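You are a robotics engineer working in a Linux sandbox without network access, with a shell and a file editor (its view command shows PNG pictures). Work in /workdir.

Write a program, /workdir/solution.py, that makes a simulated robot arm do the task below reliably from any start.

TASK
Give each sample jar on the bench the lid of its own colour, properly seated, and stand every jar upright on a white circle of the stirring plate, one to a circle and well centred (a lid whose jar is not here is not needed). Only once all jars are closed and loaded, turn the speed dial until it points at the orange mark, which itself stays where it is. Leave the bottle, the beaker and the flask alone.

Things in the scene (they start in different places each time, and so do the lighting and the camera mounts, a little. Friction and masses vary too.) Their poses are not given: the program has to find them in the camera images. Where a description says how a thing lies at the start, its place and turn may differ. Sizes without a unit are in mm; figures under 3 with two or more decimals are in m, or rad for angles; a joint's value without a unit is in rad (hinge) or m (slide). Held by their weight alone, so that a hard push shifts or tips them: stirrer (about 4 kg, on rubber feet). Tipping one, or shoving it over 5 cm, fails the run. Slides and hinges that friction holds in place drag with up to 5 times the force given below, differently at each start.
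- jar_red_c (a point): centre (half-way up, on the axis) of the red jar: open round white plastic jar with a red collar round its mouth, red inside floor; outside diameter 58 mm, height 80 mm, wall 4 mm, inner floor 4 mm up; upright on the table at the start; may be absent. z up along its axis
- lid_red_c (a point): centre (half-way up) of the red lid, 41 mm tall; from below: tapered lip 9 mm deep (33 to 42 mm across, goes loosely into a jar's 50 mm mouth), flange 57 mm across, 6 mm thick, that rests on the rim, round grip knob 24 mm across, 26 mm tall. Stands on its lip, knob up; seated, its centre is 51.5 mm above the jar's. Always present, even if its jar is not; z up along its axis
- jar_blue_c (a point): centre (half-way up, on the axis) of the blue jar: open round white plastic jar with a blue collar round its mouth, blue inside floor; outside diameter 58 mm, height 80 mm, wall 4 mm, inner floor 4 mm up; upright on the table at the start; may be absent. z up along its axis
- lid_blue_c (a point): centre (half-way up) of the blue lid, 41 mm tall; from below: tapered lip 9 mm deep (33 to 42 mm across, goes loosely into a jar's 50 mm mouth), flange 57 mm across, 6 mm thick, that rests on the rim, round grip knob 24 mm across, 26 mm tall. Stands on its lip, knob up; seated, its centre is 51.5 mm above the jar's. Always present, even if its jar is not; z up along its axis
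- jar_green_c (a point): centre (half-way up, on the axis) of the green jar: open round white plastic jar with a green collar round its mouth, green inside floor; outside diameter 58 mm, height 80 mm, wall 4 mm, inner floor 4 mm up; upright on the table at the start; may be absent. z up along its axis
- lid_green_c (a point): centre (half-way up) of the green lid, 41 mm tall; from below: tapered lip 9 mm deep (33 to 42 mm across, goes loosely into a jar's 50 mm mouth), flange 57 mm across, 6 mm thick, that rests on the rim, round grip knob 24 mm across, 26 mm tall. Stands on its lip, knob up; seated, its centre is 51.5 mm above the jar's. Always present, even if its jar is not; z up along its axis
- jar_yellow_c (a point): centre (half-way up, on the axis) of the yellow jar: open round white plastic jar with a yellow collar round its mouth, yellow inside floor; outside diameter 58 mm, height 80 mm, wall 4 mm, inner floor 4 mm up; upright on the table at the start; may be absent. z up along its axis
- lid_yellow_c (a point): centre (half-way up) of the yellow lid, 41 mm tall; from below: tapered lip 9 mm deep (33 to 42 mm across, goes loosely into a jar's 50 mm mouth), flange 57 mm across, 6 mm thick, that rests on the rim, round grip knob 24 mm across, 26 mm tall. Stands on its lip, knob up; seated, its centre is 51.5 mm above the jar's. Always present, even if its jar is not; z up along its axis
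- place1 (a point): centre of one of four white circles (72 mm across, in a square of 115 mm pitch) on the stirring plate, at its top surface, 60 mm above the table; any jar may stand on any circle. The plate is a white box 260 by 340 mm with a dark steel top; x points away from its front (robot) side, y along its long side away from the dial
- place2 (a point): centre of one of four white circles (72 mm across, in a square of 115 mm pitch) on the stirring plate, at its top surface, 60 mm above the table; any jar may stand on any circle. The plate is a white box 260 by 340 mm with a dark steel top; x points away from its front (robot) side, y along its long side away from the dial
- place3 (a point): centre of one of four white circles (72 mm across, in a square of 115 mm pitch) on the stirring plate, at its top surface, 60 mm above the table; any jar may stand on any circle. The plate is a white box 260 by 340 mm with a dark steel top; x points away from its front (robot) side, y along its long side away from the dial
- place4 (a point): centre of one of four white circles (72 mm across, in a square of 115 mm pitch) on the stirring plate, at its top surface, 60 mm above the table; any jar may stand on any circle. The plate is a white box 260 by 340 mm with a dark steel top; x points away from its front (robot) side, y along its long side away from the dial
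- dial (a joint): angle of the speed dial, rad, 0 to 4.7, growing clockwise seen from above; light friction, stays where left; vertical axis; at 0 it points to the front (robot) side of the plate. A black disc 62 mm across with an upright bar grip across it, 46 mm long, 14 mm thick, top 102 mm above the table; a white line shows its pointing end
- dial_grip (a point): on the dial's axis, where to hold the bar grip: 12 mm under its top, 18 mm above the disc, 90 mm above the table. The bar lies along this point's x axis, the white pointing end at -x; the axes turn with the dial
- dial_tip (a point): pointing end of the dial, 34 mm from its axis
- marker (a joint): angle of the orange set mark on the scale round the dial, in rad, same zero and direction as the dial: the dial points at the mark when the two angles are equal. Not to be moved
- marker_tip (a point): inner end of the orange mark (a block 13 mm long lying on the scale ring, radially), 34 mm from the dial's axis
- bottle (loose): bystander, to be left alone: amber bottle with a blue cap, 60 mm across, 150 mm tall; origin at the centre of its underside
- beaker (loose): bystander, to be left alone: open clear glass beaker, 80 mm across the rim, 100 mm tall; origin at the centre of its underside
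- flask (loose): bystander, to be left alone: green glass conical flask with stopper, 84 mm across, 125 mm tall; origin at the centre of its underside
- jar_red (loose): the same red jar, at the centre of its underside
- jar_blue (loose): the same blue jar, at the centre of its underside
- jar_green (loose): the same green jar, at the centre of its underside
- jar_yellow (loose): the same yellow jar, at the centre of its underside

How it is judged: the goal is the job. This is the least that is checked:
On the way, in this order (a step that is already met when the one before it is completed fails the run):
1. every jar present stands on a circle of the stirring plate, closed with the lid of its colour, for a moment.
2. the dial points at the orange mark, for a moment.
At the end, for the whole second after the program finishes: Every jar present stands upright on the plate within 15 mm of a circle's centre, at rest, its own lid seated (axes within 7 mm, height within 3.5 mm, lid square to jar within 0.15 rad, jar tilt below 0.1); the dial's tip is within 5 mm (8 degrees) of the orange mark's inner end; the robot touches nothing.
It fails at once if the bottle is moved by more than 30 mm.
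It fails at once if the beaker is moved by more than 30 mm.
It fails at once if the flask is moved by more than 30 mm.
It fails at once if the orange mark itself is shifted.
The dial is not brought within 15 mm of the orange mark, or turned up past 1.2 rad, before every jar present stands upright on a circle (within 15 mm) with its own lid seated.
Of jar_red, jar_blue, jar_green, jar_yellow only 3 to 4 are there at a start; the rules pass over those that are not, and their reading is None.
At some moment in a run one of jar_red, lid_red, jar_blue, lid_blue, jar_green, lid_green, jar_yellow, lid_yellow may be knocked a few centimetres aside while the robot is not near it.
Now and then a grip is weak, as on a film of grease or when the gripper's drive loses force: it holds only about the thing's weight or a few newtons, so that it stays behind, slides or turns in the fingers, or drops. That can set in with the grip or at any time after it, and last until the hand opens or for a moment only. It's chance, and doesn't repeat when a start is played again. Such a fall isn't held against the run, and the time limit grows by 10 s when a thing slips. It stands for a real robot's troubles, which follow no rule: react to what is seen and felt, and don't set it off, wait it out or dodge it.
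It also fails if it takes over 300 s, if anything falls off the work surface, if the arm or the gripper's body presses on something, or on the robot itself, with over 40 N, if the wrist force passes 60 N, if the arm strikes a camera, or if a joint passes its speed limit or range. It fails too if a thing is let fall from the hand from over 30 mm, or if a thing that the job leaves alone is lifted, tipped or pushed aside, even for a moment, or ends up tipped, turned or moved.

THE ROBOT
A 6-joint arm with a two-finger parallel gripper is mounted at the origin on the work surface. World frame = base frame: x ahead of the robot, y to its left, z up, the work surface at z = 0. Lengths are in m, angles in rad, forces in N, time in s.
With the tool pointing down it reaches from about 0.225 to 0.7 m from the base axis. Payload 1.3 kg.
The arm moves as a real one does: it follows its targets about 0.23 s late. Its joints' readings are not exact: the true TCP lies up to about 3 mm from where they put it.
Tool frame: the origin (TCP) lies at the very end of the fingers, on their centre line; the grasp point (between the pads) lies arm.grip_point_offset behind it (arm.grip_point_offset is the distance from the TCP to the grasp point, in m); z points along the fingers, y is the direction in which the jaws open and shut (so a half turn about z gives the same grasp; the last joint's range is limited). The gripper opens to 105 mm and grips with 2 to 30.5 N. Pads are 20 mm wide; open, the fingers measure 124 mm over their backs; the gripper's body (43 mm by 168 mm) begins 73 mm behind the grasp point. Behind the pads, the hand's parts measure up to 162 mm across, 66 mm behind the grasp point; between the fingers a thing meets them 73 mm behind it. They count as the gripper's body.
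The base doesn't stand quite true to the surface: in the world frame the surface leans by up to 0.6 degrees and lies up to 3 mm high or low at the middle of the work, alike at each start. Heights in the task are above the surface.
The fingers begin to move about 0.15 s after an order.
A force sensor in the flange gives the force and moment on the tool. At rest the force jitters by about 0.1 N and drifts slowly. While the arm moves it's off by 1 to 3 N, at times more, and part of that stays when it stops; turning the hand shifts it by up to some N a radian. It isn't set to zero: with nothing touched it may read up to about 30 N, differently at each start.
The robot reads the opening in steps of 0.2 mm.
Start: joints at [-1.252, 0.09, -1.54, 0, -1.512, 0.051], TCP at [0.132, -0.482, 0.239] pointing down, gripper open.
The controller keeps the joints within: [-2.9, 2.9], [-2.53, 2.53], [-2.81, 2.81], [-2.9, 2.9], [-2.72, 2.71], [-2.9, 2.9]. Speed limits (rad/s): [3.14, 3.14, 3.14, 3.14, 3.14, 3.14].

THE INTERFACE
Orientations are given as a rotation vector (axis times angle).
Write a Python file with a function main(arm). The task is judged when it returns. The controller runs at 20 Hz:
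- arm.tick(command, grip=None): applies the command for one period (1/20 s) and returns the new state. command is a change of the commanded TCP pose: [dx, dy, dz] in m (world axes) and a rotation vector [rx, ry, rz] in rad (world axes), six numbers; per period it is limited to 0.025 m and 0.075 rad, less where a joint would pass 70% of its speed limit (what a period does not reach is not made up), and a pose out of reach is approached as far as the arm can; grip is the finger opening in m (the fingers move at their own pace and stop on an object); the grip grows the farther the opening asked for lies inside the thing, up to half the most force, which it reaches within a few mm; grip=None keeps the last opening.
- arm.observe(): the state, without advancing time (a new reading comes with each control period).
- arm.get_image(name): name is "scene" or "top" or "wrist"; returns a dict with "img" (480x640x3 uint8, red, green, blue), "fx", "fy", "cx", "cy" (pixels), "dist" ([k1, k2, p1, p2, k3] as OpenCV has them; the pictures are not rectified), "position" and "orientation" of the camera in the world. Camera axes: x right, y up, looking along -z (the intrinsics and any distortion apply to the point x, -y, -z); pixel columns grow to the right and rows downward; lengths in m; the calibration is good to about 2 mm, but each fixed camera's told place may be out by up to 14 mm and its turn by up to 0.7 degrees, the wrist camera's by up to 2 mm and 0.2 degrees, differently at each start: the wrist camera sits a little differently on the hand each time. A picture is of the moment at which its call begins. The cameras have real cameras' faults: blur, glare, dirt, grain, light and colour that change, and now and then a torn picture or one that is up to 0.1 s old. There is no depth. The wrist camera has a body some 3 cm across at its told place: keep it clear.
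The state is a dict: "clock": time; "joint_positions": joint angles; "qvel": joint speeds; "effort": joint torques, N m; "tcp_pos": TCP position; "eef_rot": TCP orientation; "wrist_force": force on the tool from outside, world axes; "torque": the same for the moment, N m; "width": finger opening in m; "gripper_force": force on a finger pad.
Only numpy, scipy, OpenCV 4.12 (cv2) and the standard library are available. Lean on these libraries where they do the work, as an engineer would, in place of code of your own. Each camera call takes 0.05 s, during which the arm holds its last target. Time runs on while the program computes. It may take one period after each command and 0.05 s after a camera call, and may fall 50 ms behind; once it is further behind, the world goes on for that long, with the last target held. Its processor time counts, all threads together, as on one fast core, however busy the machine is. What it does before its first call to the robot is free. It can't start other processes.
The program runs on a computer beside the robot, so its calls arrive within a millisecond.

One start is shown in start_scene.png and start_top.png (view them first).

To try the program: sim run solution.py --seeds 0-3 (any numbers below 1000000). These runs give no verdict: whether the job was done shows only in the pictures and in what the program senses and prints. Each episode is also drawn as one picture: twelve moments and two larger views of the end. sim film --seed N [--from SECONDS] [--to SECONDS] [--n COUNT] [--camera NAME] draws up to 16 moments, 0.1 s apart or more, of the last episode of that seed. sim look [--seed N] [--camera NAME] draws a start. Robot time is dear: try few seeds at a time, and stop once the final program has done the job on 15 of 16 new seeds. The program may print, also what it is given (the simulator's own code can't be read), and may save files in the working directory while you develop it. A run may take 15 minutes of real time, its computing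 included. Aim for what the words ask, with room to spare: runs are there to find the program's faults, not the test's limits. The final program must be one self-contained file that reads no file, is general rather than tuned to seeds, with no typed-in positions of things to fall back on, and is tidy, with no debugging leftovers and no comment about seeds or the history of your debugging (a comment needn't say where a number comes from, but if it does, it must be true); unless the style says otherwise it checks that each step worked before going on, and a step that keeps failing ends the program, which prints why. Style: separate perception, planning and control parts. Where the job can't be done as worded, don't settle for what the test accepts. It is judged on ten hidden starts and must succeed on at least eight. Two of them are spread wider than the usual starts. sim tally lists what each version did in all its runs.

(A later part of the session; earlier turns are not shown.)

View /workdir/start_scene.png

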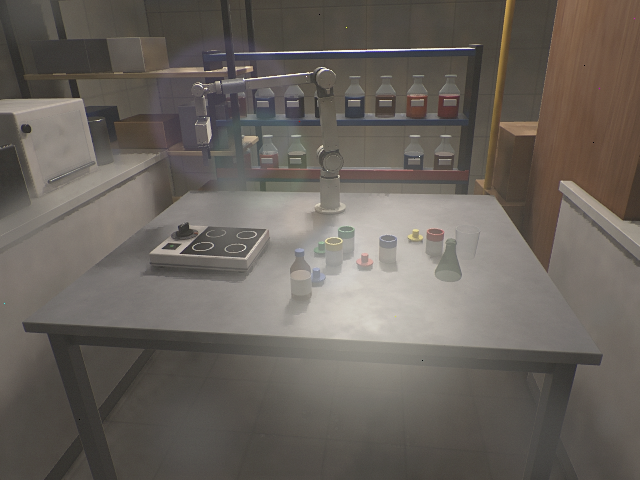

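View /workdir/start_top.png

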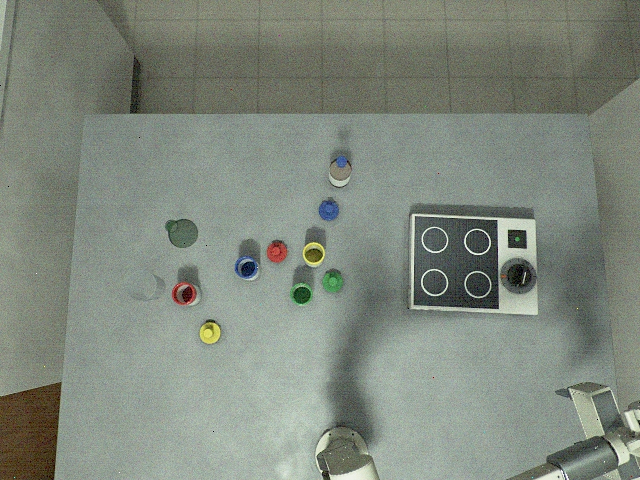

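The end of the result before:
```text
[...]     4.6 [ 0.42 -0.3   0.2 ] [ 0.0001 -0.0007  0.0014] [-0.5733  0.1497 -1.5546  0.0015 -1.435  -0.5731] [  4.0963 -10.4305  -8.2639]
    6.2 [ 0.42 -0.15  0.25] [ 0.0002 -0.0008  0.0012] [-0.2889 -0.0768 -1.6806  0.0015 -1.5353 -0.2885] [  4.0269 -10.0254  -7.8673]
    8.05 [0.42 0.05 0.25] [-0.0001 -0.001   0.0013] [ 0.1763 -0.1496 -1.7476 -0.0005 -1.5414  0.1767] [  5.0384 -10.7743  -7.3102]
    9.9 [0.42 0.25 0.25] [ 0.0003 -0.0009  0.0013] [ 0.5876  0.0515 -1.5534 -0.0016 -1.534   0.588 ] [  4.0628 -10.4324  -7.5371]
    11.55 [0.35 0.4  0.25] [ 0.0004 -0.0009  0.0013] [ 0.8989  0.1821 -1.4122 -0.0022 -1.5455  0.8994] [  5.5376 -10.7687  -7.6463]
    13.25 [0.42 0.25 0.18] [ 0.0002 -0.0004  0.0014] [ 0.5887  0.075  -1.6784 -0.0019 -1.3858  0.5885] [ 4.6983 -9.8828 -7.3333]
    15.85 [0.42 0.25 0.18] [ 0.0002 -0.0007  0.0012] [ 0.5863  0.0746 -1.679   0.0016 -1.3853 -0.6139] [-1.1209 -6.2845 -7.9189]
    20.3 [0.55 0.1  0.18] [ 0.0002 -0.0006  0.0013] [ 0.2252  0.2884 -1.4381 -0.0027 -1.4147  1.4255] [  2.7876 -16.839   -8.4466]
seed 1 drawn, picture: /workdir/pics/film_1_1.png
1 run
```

```bash
cd /workdir; python3 -c "
import cv2,numpy as np,pickle
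from scipy.spatial.transform import Rotation as R
np.set_printoptions(precision=4,suppress=True)
log,ims=pickle.load(open('d/probe0.pkl','rb'))
w=[(c,s) for n,c,s in ims if n=='wrist'][4::2]
for c,s in w:
  r=R.from_rotvec(s['eef_rot']); print(r.inv().apply(c['position']-s['tcp_pos']),(r.inv()*R.from_rotvec(c['orientation'])).as_matrix().ravel())
im=[c['img'][...,::-1] for c,s in w]
cv2.imwrite('m.png',np.vstack([np.hstack(im[i:i+3]) for i in (0,3,6)]))"
```

View /workdir/m.png

View /workdir/pics/film_1_1.png

```text
[ 0.081  -0.0196 -0.1451] [ 0.0003  0.9505  0.3107  1.     -0.0005  0.0008  0.0009  0.3107 -0.9505]
[ 0.0809 -0.0196 -0.1451] [ 0.0003  0.9505  0.3107  1.     -0.0005  0.0005  0.0007  0.3107 -0.9505]
[ 0.081  -0.0196 -0.145 ] [ 0.0003  0.9505  0.3107  1.     -0.0006  0.0008  0.001   0.3107 -0.9505]
[ 0.0809 -0.0196 -0.1451] [ 0.0004  0.9505  0.3106  1.     -0.0006  0.0006  0.0007  0.3106 -0.9505]
[ 0.081  -0.0196 -0.1451] [ 0.0004  0.9505  0.3107  1.     -0.0006  0.0006  0.0007  0.3107 -0.9505]
[ 0.081  -0.0196 -0.1451] [ 0.0003  0.9505  0.3107  1.     -0.0005  0.0006  0.0007  0.3107 -0.9505]
[ 0.081  -0.0198 -0.1451] [ 0.0005  0.9505  0.3106  1.     -0.0007  0.0005  0.0007  0.3106 -0.9505]
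[ 0.081  -0.0196 -0.1451] [ 0.0003  0.9505  0.3107  1.     -0.0005  0.0006  0.0007  0.3107 -0.9505]
[ 0.081  -0.0197 -0.1451] [ 0.0004  0.9505  0.3107  1.     -0.0007  0.0006  0.0007  0.3107 -0.9505]
```

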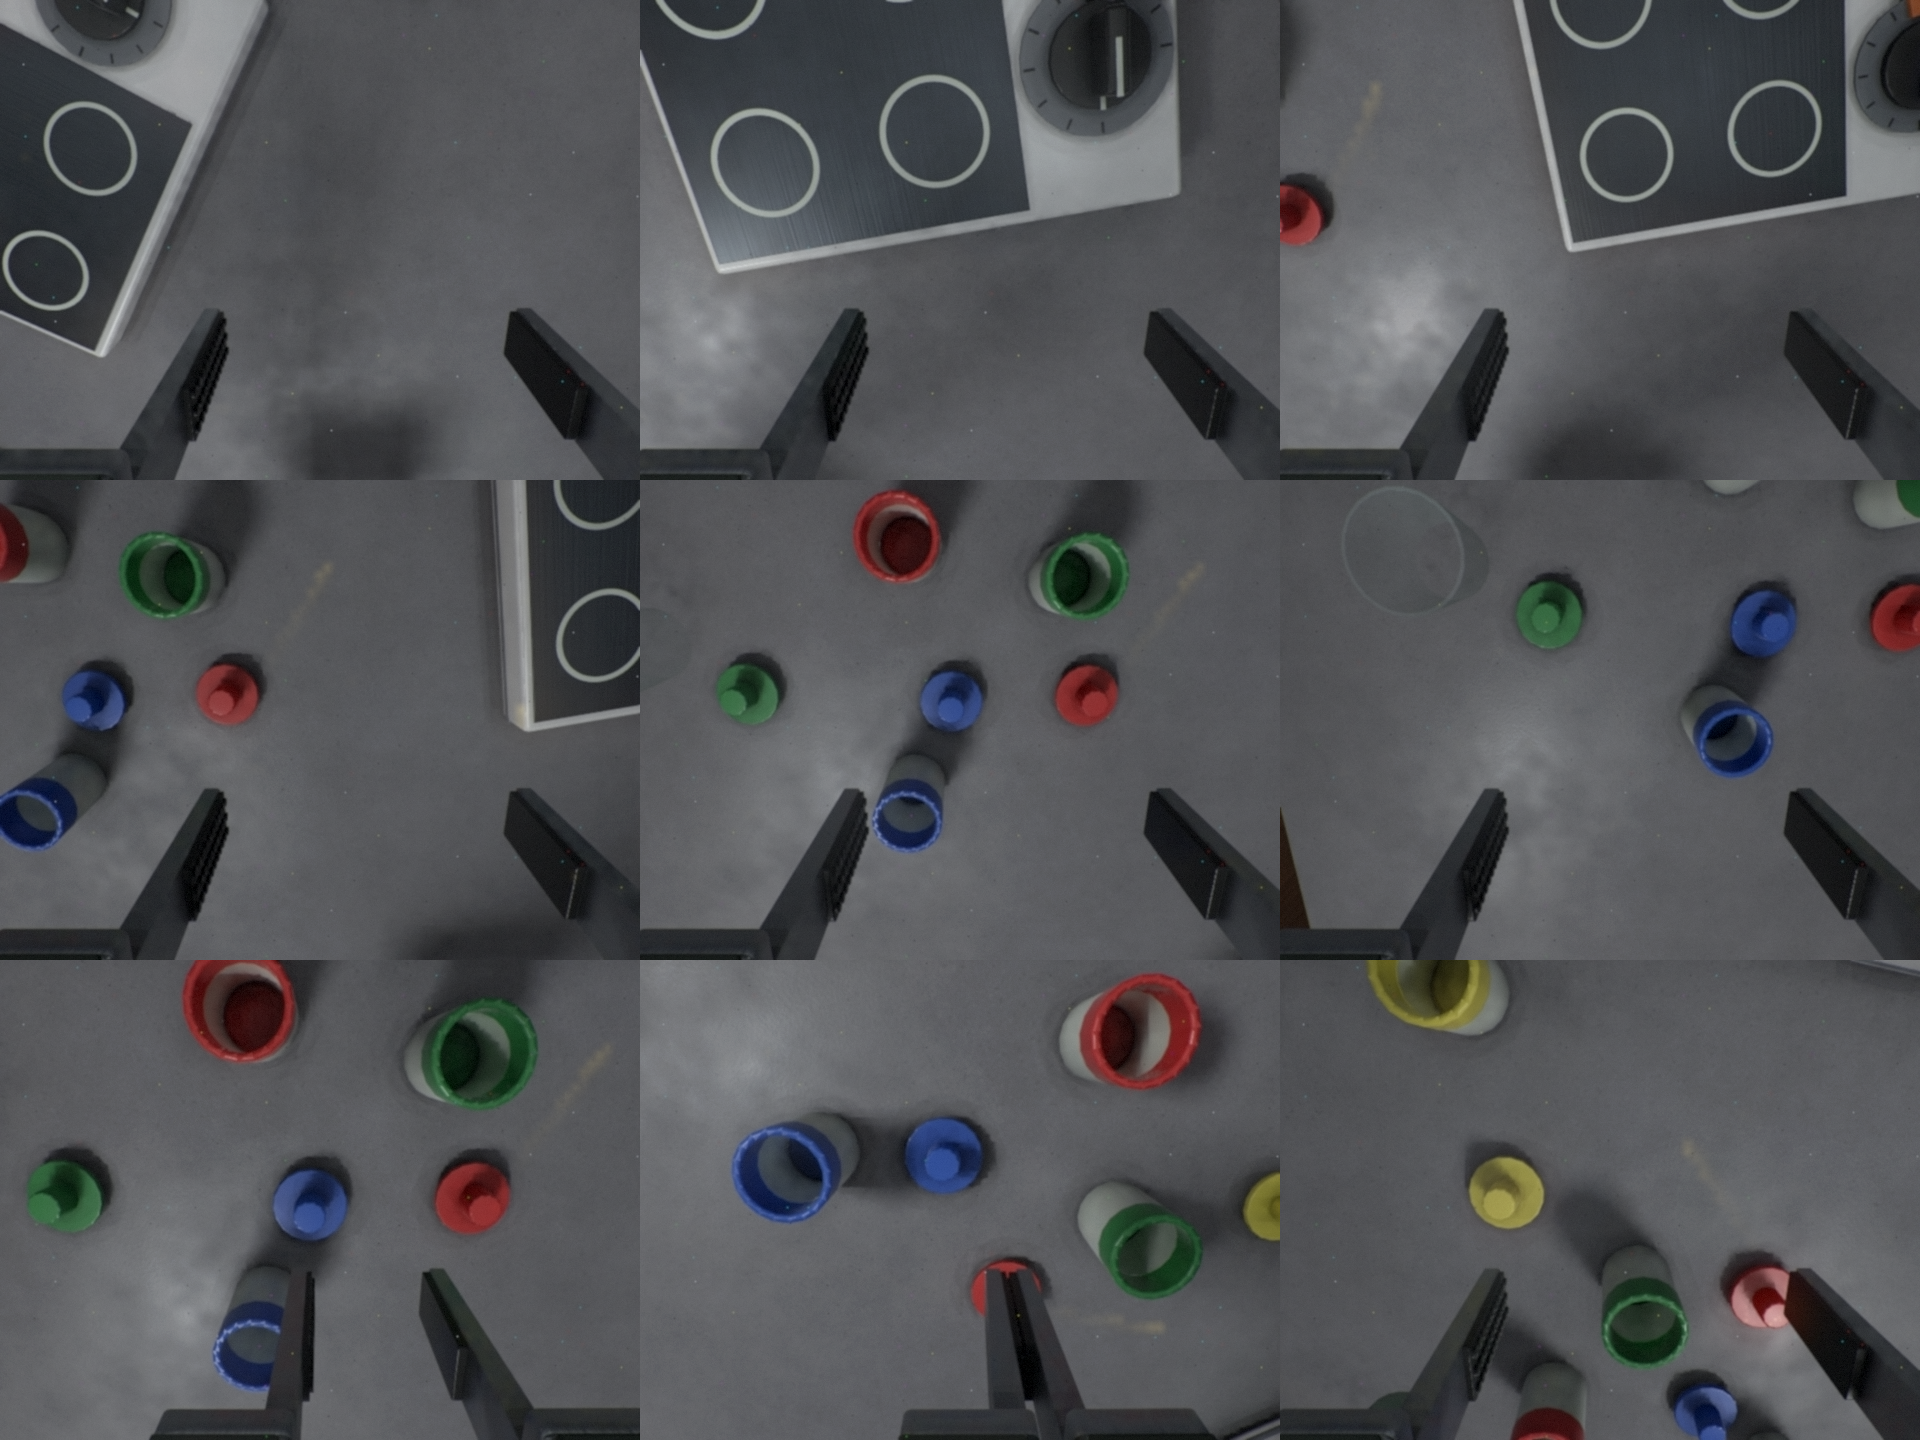

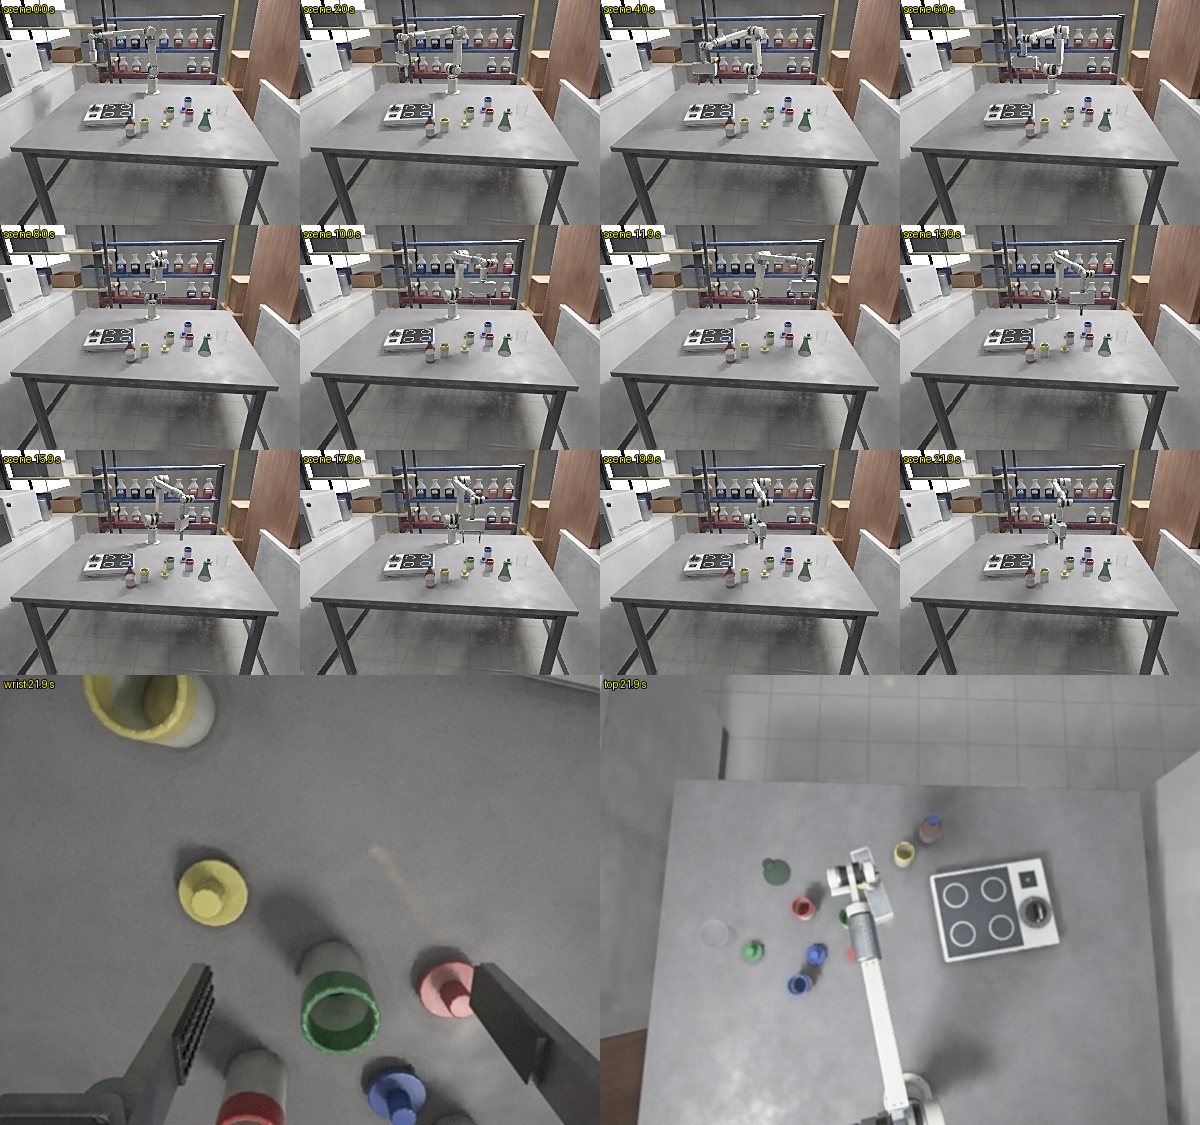

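```bash
cd /workdir; mkdir -p looks; for s in $(seq 10 39); do f=$(sim look --seed $s --camera top | cut -d' ' -f2); mv $f looks/$s.png; done
cat > k.py <<'E'
import cv2,numpy as np,pickle
from scipy.spatial.transform import Rotation as R
from scipy.optimize import least_squares
np.set_printoptions(precision=4,suppress=True,linewidth=150)
log,ims=pickle.load(open('d/probe0.pkl','rb'))
q=np.array([s['joint_positions'] for s in log]);P=np.array([s['tcp_pos'] for s in log]);Ro=R.from_rotvec([s['eef_rot'] for s in log])
def fk(x,q):
    h,a0,l1,l2,e,dy,l3,dy2=x
    rot=lambda a,t:R.from_euler(a,t)
    r1=rot('z',q[:,0]); r2=r1*rot('y',q[:,1]); r3=r2*rot('y',-q[:,2]); r4=r3*rot('z',q[:,3]); r5=r4*rot('y',-q[:,4]); r6=r5*rot('z',q[:,5])
    return r1.apply([a0,dy,h])+r2.apply([0,0,l1])+r3.apply([e,0,l2])+r5.apply([0,0,l3]),r6
f=least_squares(lambda x:(fk(x,q)[0]-P).ravel(),[.2,0,.4,.4,0,0,.2,0]);print(f.x,np.abs(f.fun).max())
print((fk(f.x,q)[1].inv()*Ro).as_rotvec()[::60])
def rect(c,z,x0,y0,n,res):
    g=(np.arange(n)-n/2)*res; X,Y=np.meshgrid(x0-g,y0-g,indexing='ij')
    p=R.from_rotvec(c['orientation']).inv().apply(np.c_[X.ravel(),Y.ravel(),np.full(n*n,z)]-c['position'])*[1,-1,-1]
    uv=cv2.projectPoints(p,np.zeros(3),np.zeros(3),np.array([[c['fx'],0,c['cx']],[0,c['fy'],c['cy']],[0,0,1]]),c['dist'])[0].reshape(n,n,2).astype('f4')
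    return cv2.remap(c['img'],uv,None,cv2.INTER_CUBIC)[...,::-1]
w=[c for n,c,s in ims if n=='wrist'][4::2];t=[c for n,c,s in ims if n=='top']
cv2.imwrite('m.png',np.hstack([rect(w[1],.06,.48,-.28,800,.0005),rect(t[0],.06,.48,-.28,800,.0005)]))
for s in log[:50:2]: print(s['clock'],s['tcp_pos'],s['wrist_force'])
E
python3 k.py; python3 -c "
import cv2,numpy as np
im=[cv2.imread(f'looks/{i}.png')[100:380,60:600] for i in range(10,30)]
cv2.imwrite('m2.png',np.vstack([np.hstack(im[i:i+4]) for i in range(0,20,4)]))"
```

View /workdir/m.png

View /workdir/m2.png

```text
[ 0.2222 -0.0002  0.3287  0.4707 -0.     -0.0252  0.2832  0.    ] 9.479088056060792e-05
[[-0.      0.     -3.1416]
 [ 0.     -0.     -3.1416]
 [-0.     -0.      3.1416]
 [ 0.      0.      3.1416]
 [-0.      0.     -3.1416]
 [-0.      0.     -3.1416]
 [ 0.      0.      3.1416]]
0.65 [ 0.1321 -0.4815  0.2372] [  2.6002 -17.3378  -7.818 ]
0.75 [ 0.1322 -0.4815  0.2372] [  2.288  -17.2525  -8.3626]
0.85 [ 0.1348 -0.4803  0.2386] [  2.1685 -17.9568  -7.3748]
0.95 [ 0.1424 -0.475   0.2395] [  2.1526 -17.0239  -7.84  ]
1.05 [ 0.155  -0.4653  0.2404] [  2.0363 -17.8126  -7.6252]
1.15 [ 0.1717 -0.4526  0.2417] [  2.0837 -17.4233  -9.4642]
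1.25 [ 0.1914 -0.4376  0.2433] [  3.1094 -17.1462  -7.1645]
1.35 [ 0.2128 -0.4211  0.245 ] [  3.0485 -16.6138  -7.7303]
1.45 [ 0.2344 -0.4043  0.2467] [  4.6195 -15.449   -8.272 ]
1.55 [ 0.2548 -0.3883  0.2483] [  3.8608 -15.2024  -7.8509]
1.65 [ 0.2724 -0.3742  0.2497] [  3.7793 -15.0506  -8.2606]
1.75 [ 0.2858 -0.3632  0.2506] [  3.9367 -15.4889  -8.3272]
1.85 [ 0.2937 -0.3563  0.2509] [  4.6491 -15.0302  -7.1831]
1.95 [ 0.2972 -0.353   0.2509] [  4.763  -15.0808  -7.7436]
2.05 [ 0.2987 -0.3516  0.2509] [  4.3864 -15.1996  -7.7566]
2.15 [ 0.2993 -0.3511  0.2509] [  3.796  -15.5976  -8.3781]
2.25 [ 0.2996 -0.3508  0.2509] [  4.2096 -15.5247  -8.2936]
2.35 [ 0.2998 -0.3506  0.2509] [  4.029  -15.3971  -8.4297]
2.55 [ 0.2999 -0.3505  0.2509] [  3.7076 -15.0706  -8.3549]
2.65 [ 0.3    -0.3503  0.2509] [  3.6809 -15.0175  -8.0743]
2.75 [ 0.301  -0.3495  0.2509] [  4.3638 -15.6202  -8.1032]
2.85 [ 0.3041 -0.348   0.2508] [  4.2214 -15.6057  -7.2304]
2.95 [ 0.31   -0.3458  0.2485] [  3.1952 -15.487   -7.1753]
3.05 [ 0.3178 -0.3426  0.2452] [  4.4458 -15.5047  -8.0209]
3.15 [ 0.3275 -0.3386  0.2411] [  4.7954 -14.259   -7.4959]
```

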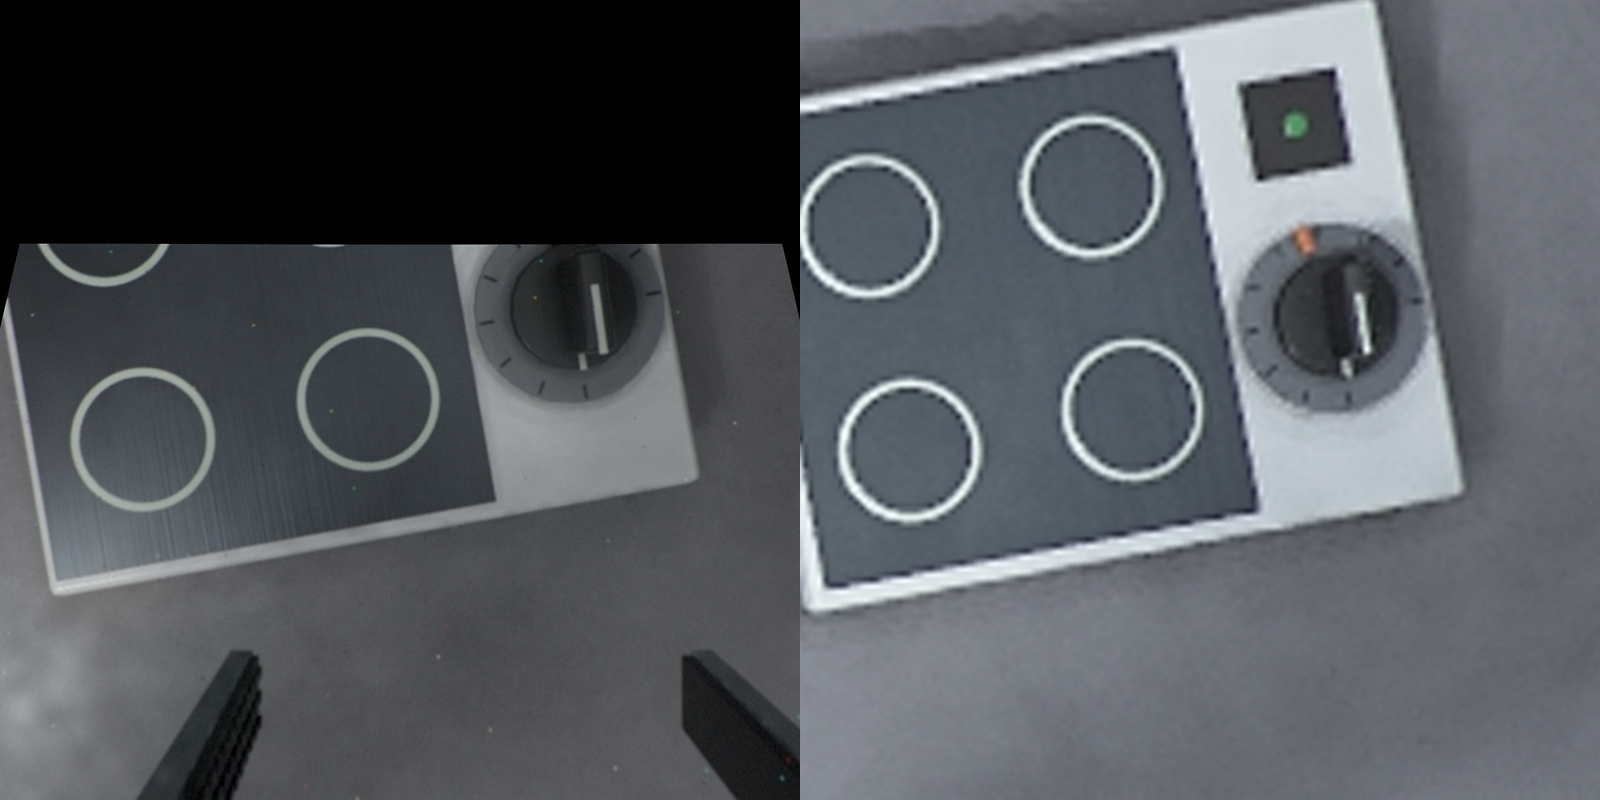

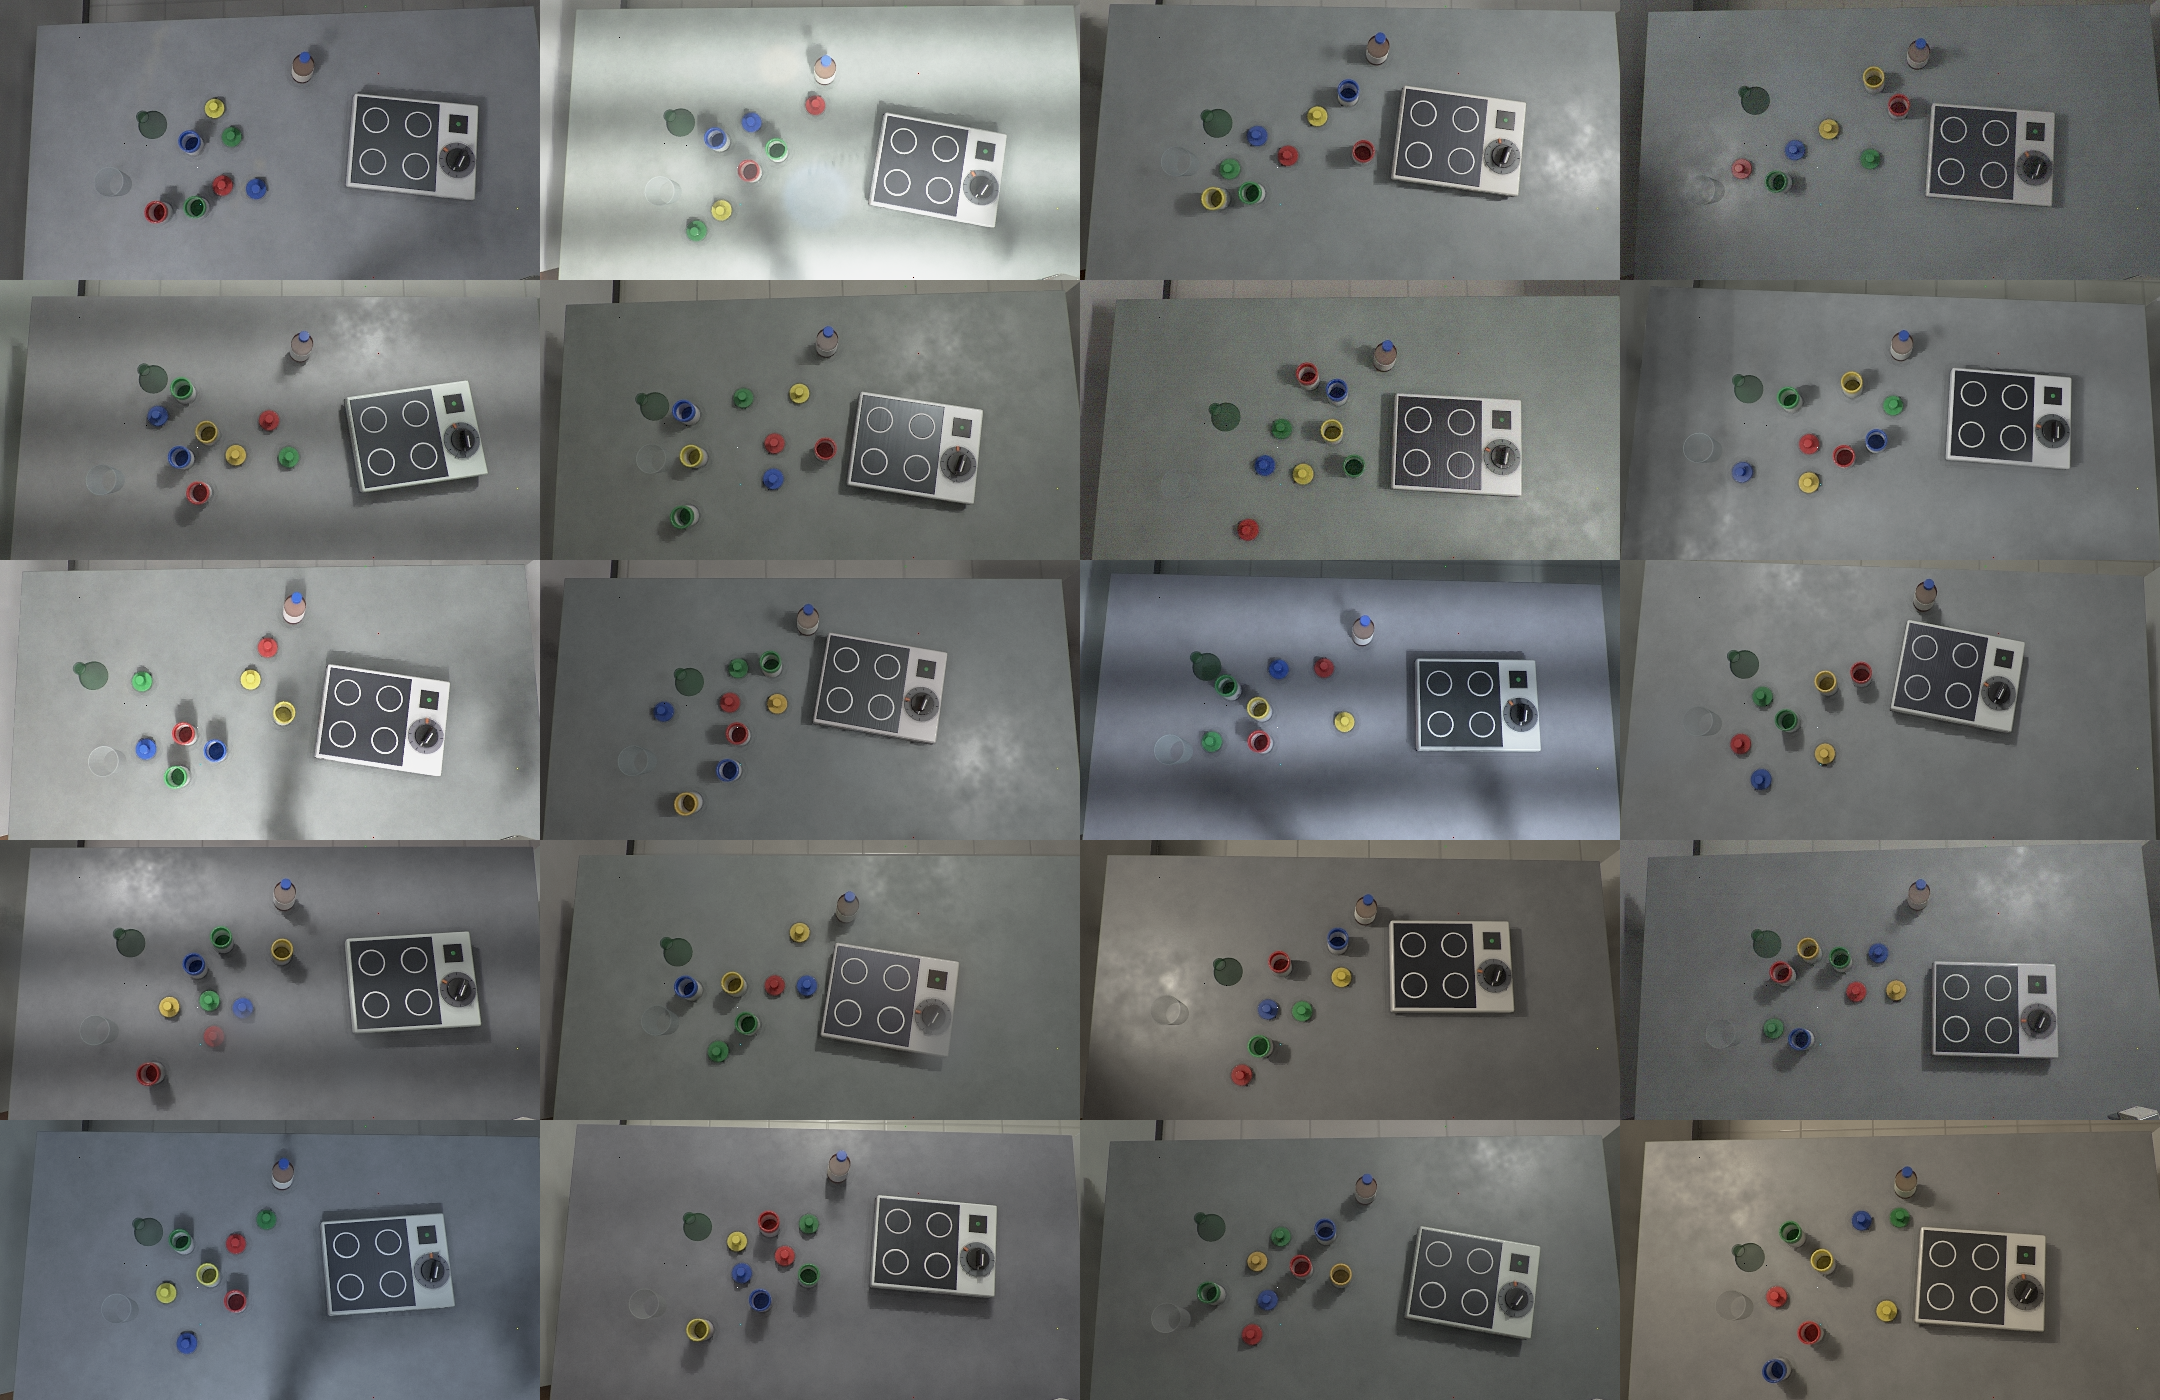

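```bash
cd /workdir; cat > p1.py <<'E'
"""Cap the sample jars, load them on the stirring plate, then set the speed dial.

The file has four parts: perception (pictures to poses), planning (poses to
collision-free hand motions), control (motions to arm commands) and the job itself.
Lengths are in m, angles in rad, forces in N.
"""
from dataclasses import dataclass, field, replace
from functools import cached_property

import cv2
import numpy as np
from scipy.ndimage import gaussian_filter1d, maximum_filter1d
from scipy.optimize import least_squares, minimize
from scipy.spatial.transform import Rotation

cv2.setNumThreads(1)

UP = np.array([0.0, 0.0, 1.0])
HUES = {"red": 0.0, "yellow": 52.0, "green": 135.0, "blue": 222.0}  # degrees
MARK_HUE = 22.0

# Jars and lids, measured along their axis from the underside.
JAR_RADIUS, MOUTH_RADIUS, JAR_HEIGHT, JAR_FLOOR, COLLAR_BOTTOM = 0.029, 0.025, 0.080, 0.004, 0.060
FLANGE_RADIUS, FLANGE_BOTTOM, FLANGE_TOP = 0.0285, 0.009, 0.015
LIP_RADIUS, KNOB_RADIUS, LID_HEIGHT = 0.0165, 0.012, 0.041
LID_SEAT = JAR_HEIGHT - FLANGE_BOTTOM

# The stirrer, in a frame at the middle of its four circles.
PLATE_HEIGHT, CIRCLE_RADIUS = 0.060, 0.034
CIRCLES = 0.0575 * np.array([[1, 1], [1, -1], [-1, 1], [-1, -1]])
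BOX_CENTRE, BOX_HALF = np.array([0.0, -0.050]), np.array([0.130, 0.170])
DIAL_OFFSET = np.array([-0.030, -0.165])
DISC_RADIUS, DISC_TOP, BAR_TOP, MARK_TOP = 0.031, 0.012, 0.042, 0.008  # heights above the plate


class StepFailed(Exception):
    """A step did not have the intended result; it may be tried again."""


def wrap(angle):
    return (angle + np.pi) % (2 * np.pi) - np.pi


def heading(angle):
    return np.array([np.cos(angle), np.sin(angle), 0.0])


def bearing(vector):
    return np.arctan2(vector[1], vector[0])


def turn(points, angle):
    """Rotate 2-D points about the origin."""
    c, s = np.cos(angle), np.sin(angle)
    return np.asarray(points) @ np.array([[c, s], [-s, c]])


def apart(a, b):
    """Horizontal distance."""
    return np.hypot(a[0] - b[0], a[1] - b[1])


# =============================================================================
# Perception
# =============================================================================

@dataclass
class Item:
    """A jar, a lid or a closed jar; pos is the centre of its underside."""
    kind: str
    colour: str
    pos: np.ndarray
    axis: np.ndarray = field(default_factory=UP.copy)
    score: float = 0.0

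    @property
    def tilt(self):
        return np.arccos(np.clip(self.axis[2], -1, 1))

    @property
    def height(self):
        return {"jar": JAR_HEIGHT, "lid": LID_HEIGHT, "closed": LID_SEAT + LID_HEIGHT}[self.kind]

    @property
    def colour_height(self):
        """Where along the axis the coloured part has its middle."""
        return {"jar": 0.072, "lid": FLANGE_TOP, "closed": JAR_HEIGHT}[self.kind]

    def at(self, height):
        return self.pos + height * self.axis


@dataclass
class Plate:
    """The stirrer; centre is the middle of the four circles, on the top surface."""
    centre: np.ndarray
    yaw: float

    def point(self, offset):
        return np.append(self.centre[:2] + turn(offset, self.yaw), self.centre[2])

    @property
    def circles(self):
        return [self.point(offset) for offset in CIRCLES]

    @property
    def dial(self):
        return self.point(DIAL_OFFSET)

    def gap(self, xy):
        """Horizontal distance of points from the box, negative over it."""
        local = np.abs(turn(xy - self.centre[:2], -self.yaw) - BOX_CENTRE) - BOX_HALF
        return np.linalg.norm(np.maximum(local, 0), axis=-1) + np.minimum(local.max(axis=-1), 0)


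class View:
    """An undistorted picture with its camera; the median of a few frames taken at rest."""

    def __init__(self, frames):
        shot = frames[-1]
        self.matrix = np.array([[shot["fx"], 0, shot["cx"]], [0, shot["fy"], shot["cy"]], [0, 0, 1]])
        self.origin = np.array(shot["position"], float)
        self.axes = Rotation.from_rotvec(shot["orientation"]).as_matrix() * [1, -1, -1]
        stack = np.stack([frame["img"] for frame in frames])
        if len(frames) > 2:
            image = (stack.sum(0, np.float32) - stack.max(0) - stack.min(0)) / (len(frames) - 2)
        else:
            image = stack.mean(0, np.float32)
        image = cv2.undistort(image, self.matrix, np.asarray(shot["dist"], float))
        middle = image[100:380:6, 80:560:6].reshape(-1, 3) + 1
        cast = np.median(middle / middle.mean(1, keepdims=True), axis=0)
        self.image = cv2.multiply(image, (*(1 / cast.astype(float)), 0))
        self.valid = np.zeros(image.shape[:2], np.uint8)
        self.valid[4:-4, 4:-4] = 1

    def project(self, points):
        local = (points - self.origin) @ self.axes @ self.matrix.T
        return local[..., :2] / np.maximum(local[..., 2:], 0.01)

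    def on_plane(self, pixel, z):
        """The point at height z seen at this pixel."""
        ray = self.axes @ np.linalg.solve(self.matrix, [*pixel, 1.0])
        return self.origin + ray * (z - self.origin[2]) / ray[2]

    def sample(self, image, points):
        pixels = self.project(points).astype(np.float32)
        return cv2.remap(image, pixels, None, cv2.INTER_LINEAR, borderMode=cv2.BORDER_REPLICATE)

    def hide(self, corners):
        """Ignore what lies behind the convex body with these corners."""
        cv2.fillConvexPoly(self.valid, cv2.convexHull(self.project(corners).astype(np.int32)), 0)

    @cached_property
    def grey(self):
        return cv2.cvtColor(self.image, cv2.COLOR_RGB2GRAY)

    @cached_property
    def _hue_saturation(self):
        hue, saturation, value = cv2.split(cv2.cvtColor(cv2.GaussianBlur(self.image, (0, 0), 0.8),
                                                        cv2.COLOR_RGB2HSV))
        return hue, saturation * value / (value + 12)

    def saturation(self, hue, tolerance=26.0):
        """Saturation where the picture has this hue, zero elsewhere."""
        hues, saturation = self._hue_saturation
        off = np.abs(hues - np.float32(hue))
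        return saturation * (np.minimum(off, 360 - off) < tolerance)
E
cat > t.py <<'E'
from p1 import *
import pickle
log,ims=pickle.load(open('d/probe0.pkl','rb'))
w=[c for n,c,s in ims if n=='wrist'][4:]
t=[c for n,c,s in ims if n=='top'][0]
out=[]
for v in [View(w[8:10]),View(w[16:18])]+[View([dict(t,img=cv2.imread(f'looks/{i}.png')[...,::-1])]) for i in (11,13,22,23)]:
    out.append(cv2.applyColorMap((np.max([v.saturation(h) for h in HUES.values()],0)*255).astype('u1'),cv2.COLORMAP_NIPY_SPECTRAL if 0 else cv2.COLORMAP_JET))
cv2.imwrite('m.png',np.vstack([np.hstack(out[:3]),np.hstack(out[3:])]))
cv2.imwrite('m2.png',cv2.resize(np.hstack([w[14]['img'][:360,300:,::-1],w[12]['img'][:360,150:560,::-1]]),None,fx=2.5,fy=2.5))
E
python3 t.py
```

View /workdir/m.png

View /workdir/m2.png

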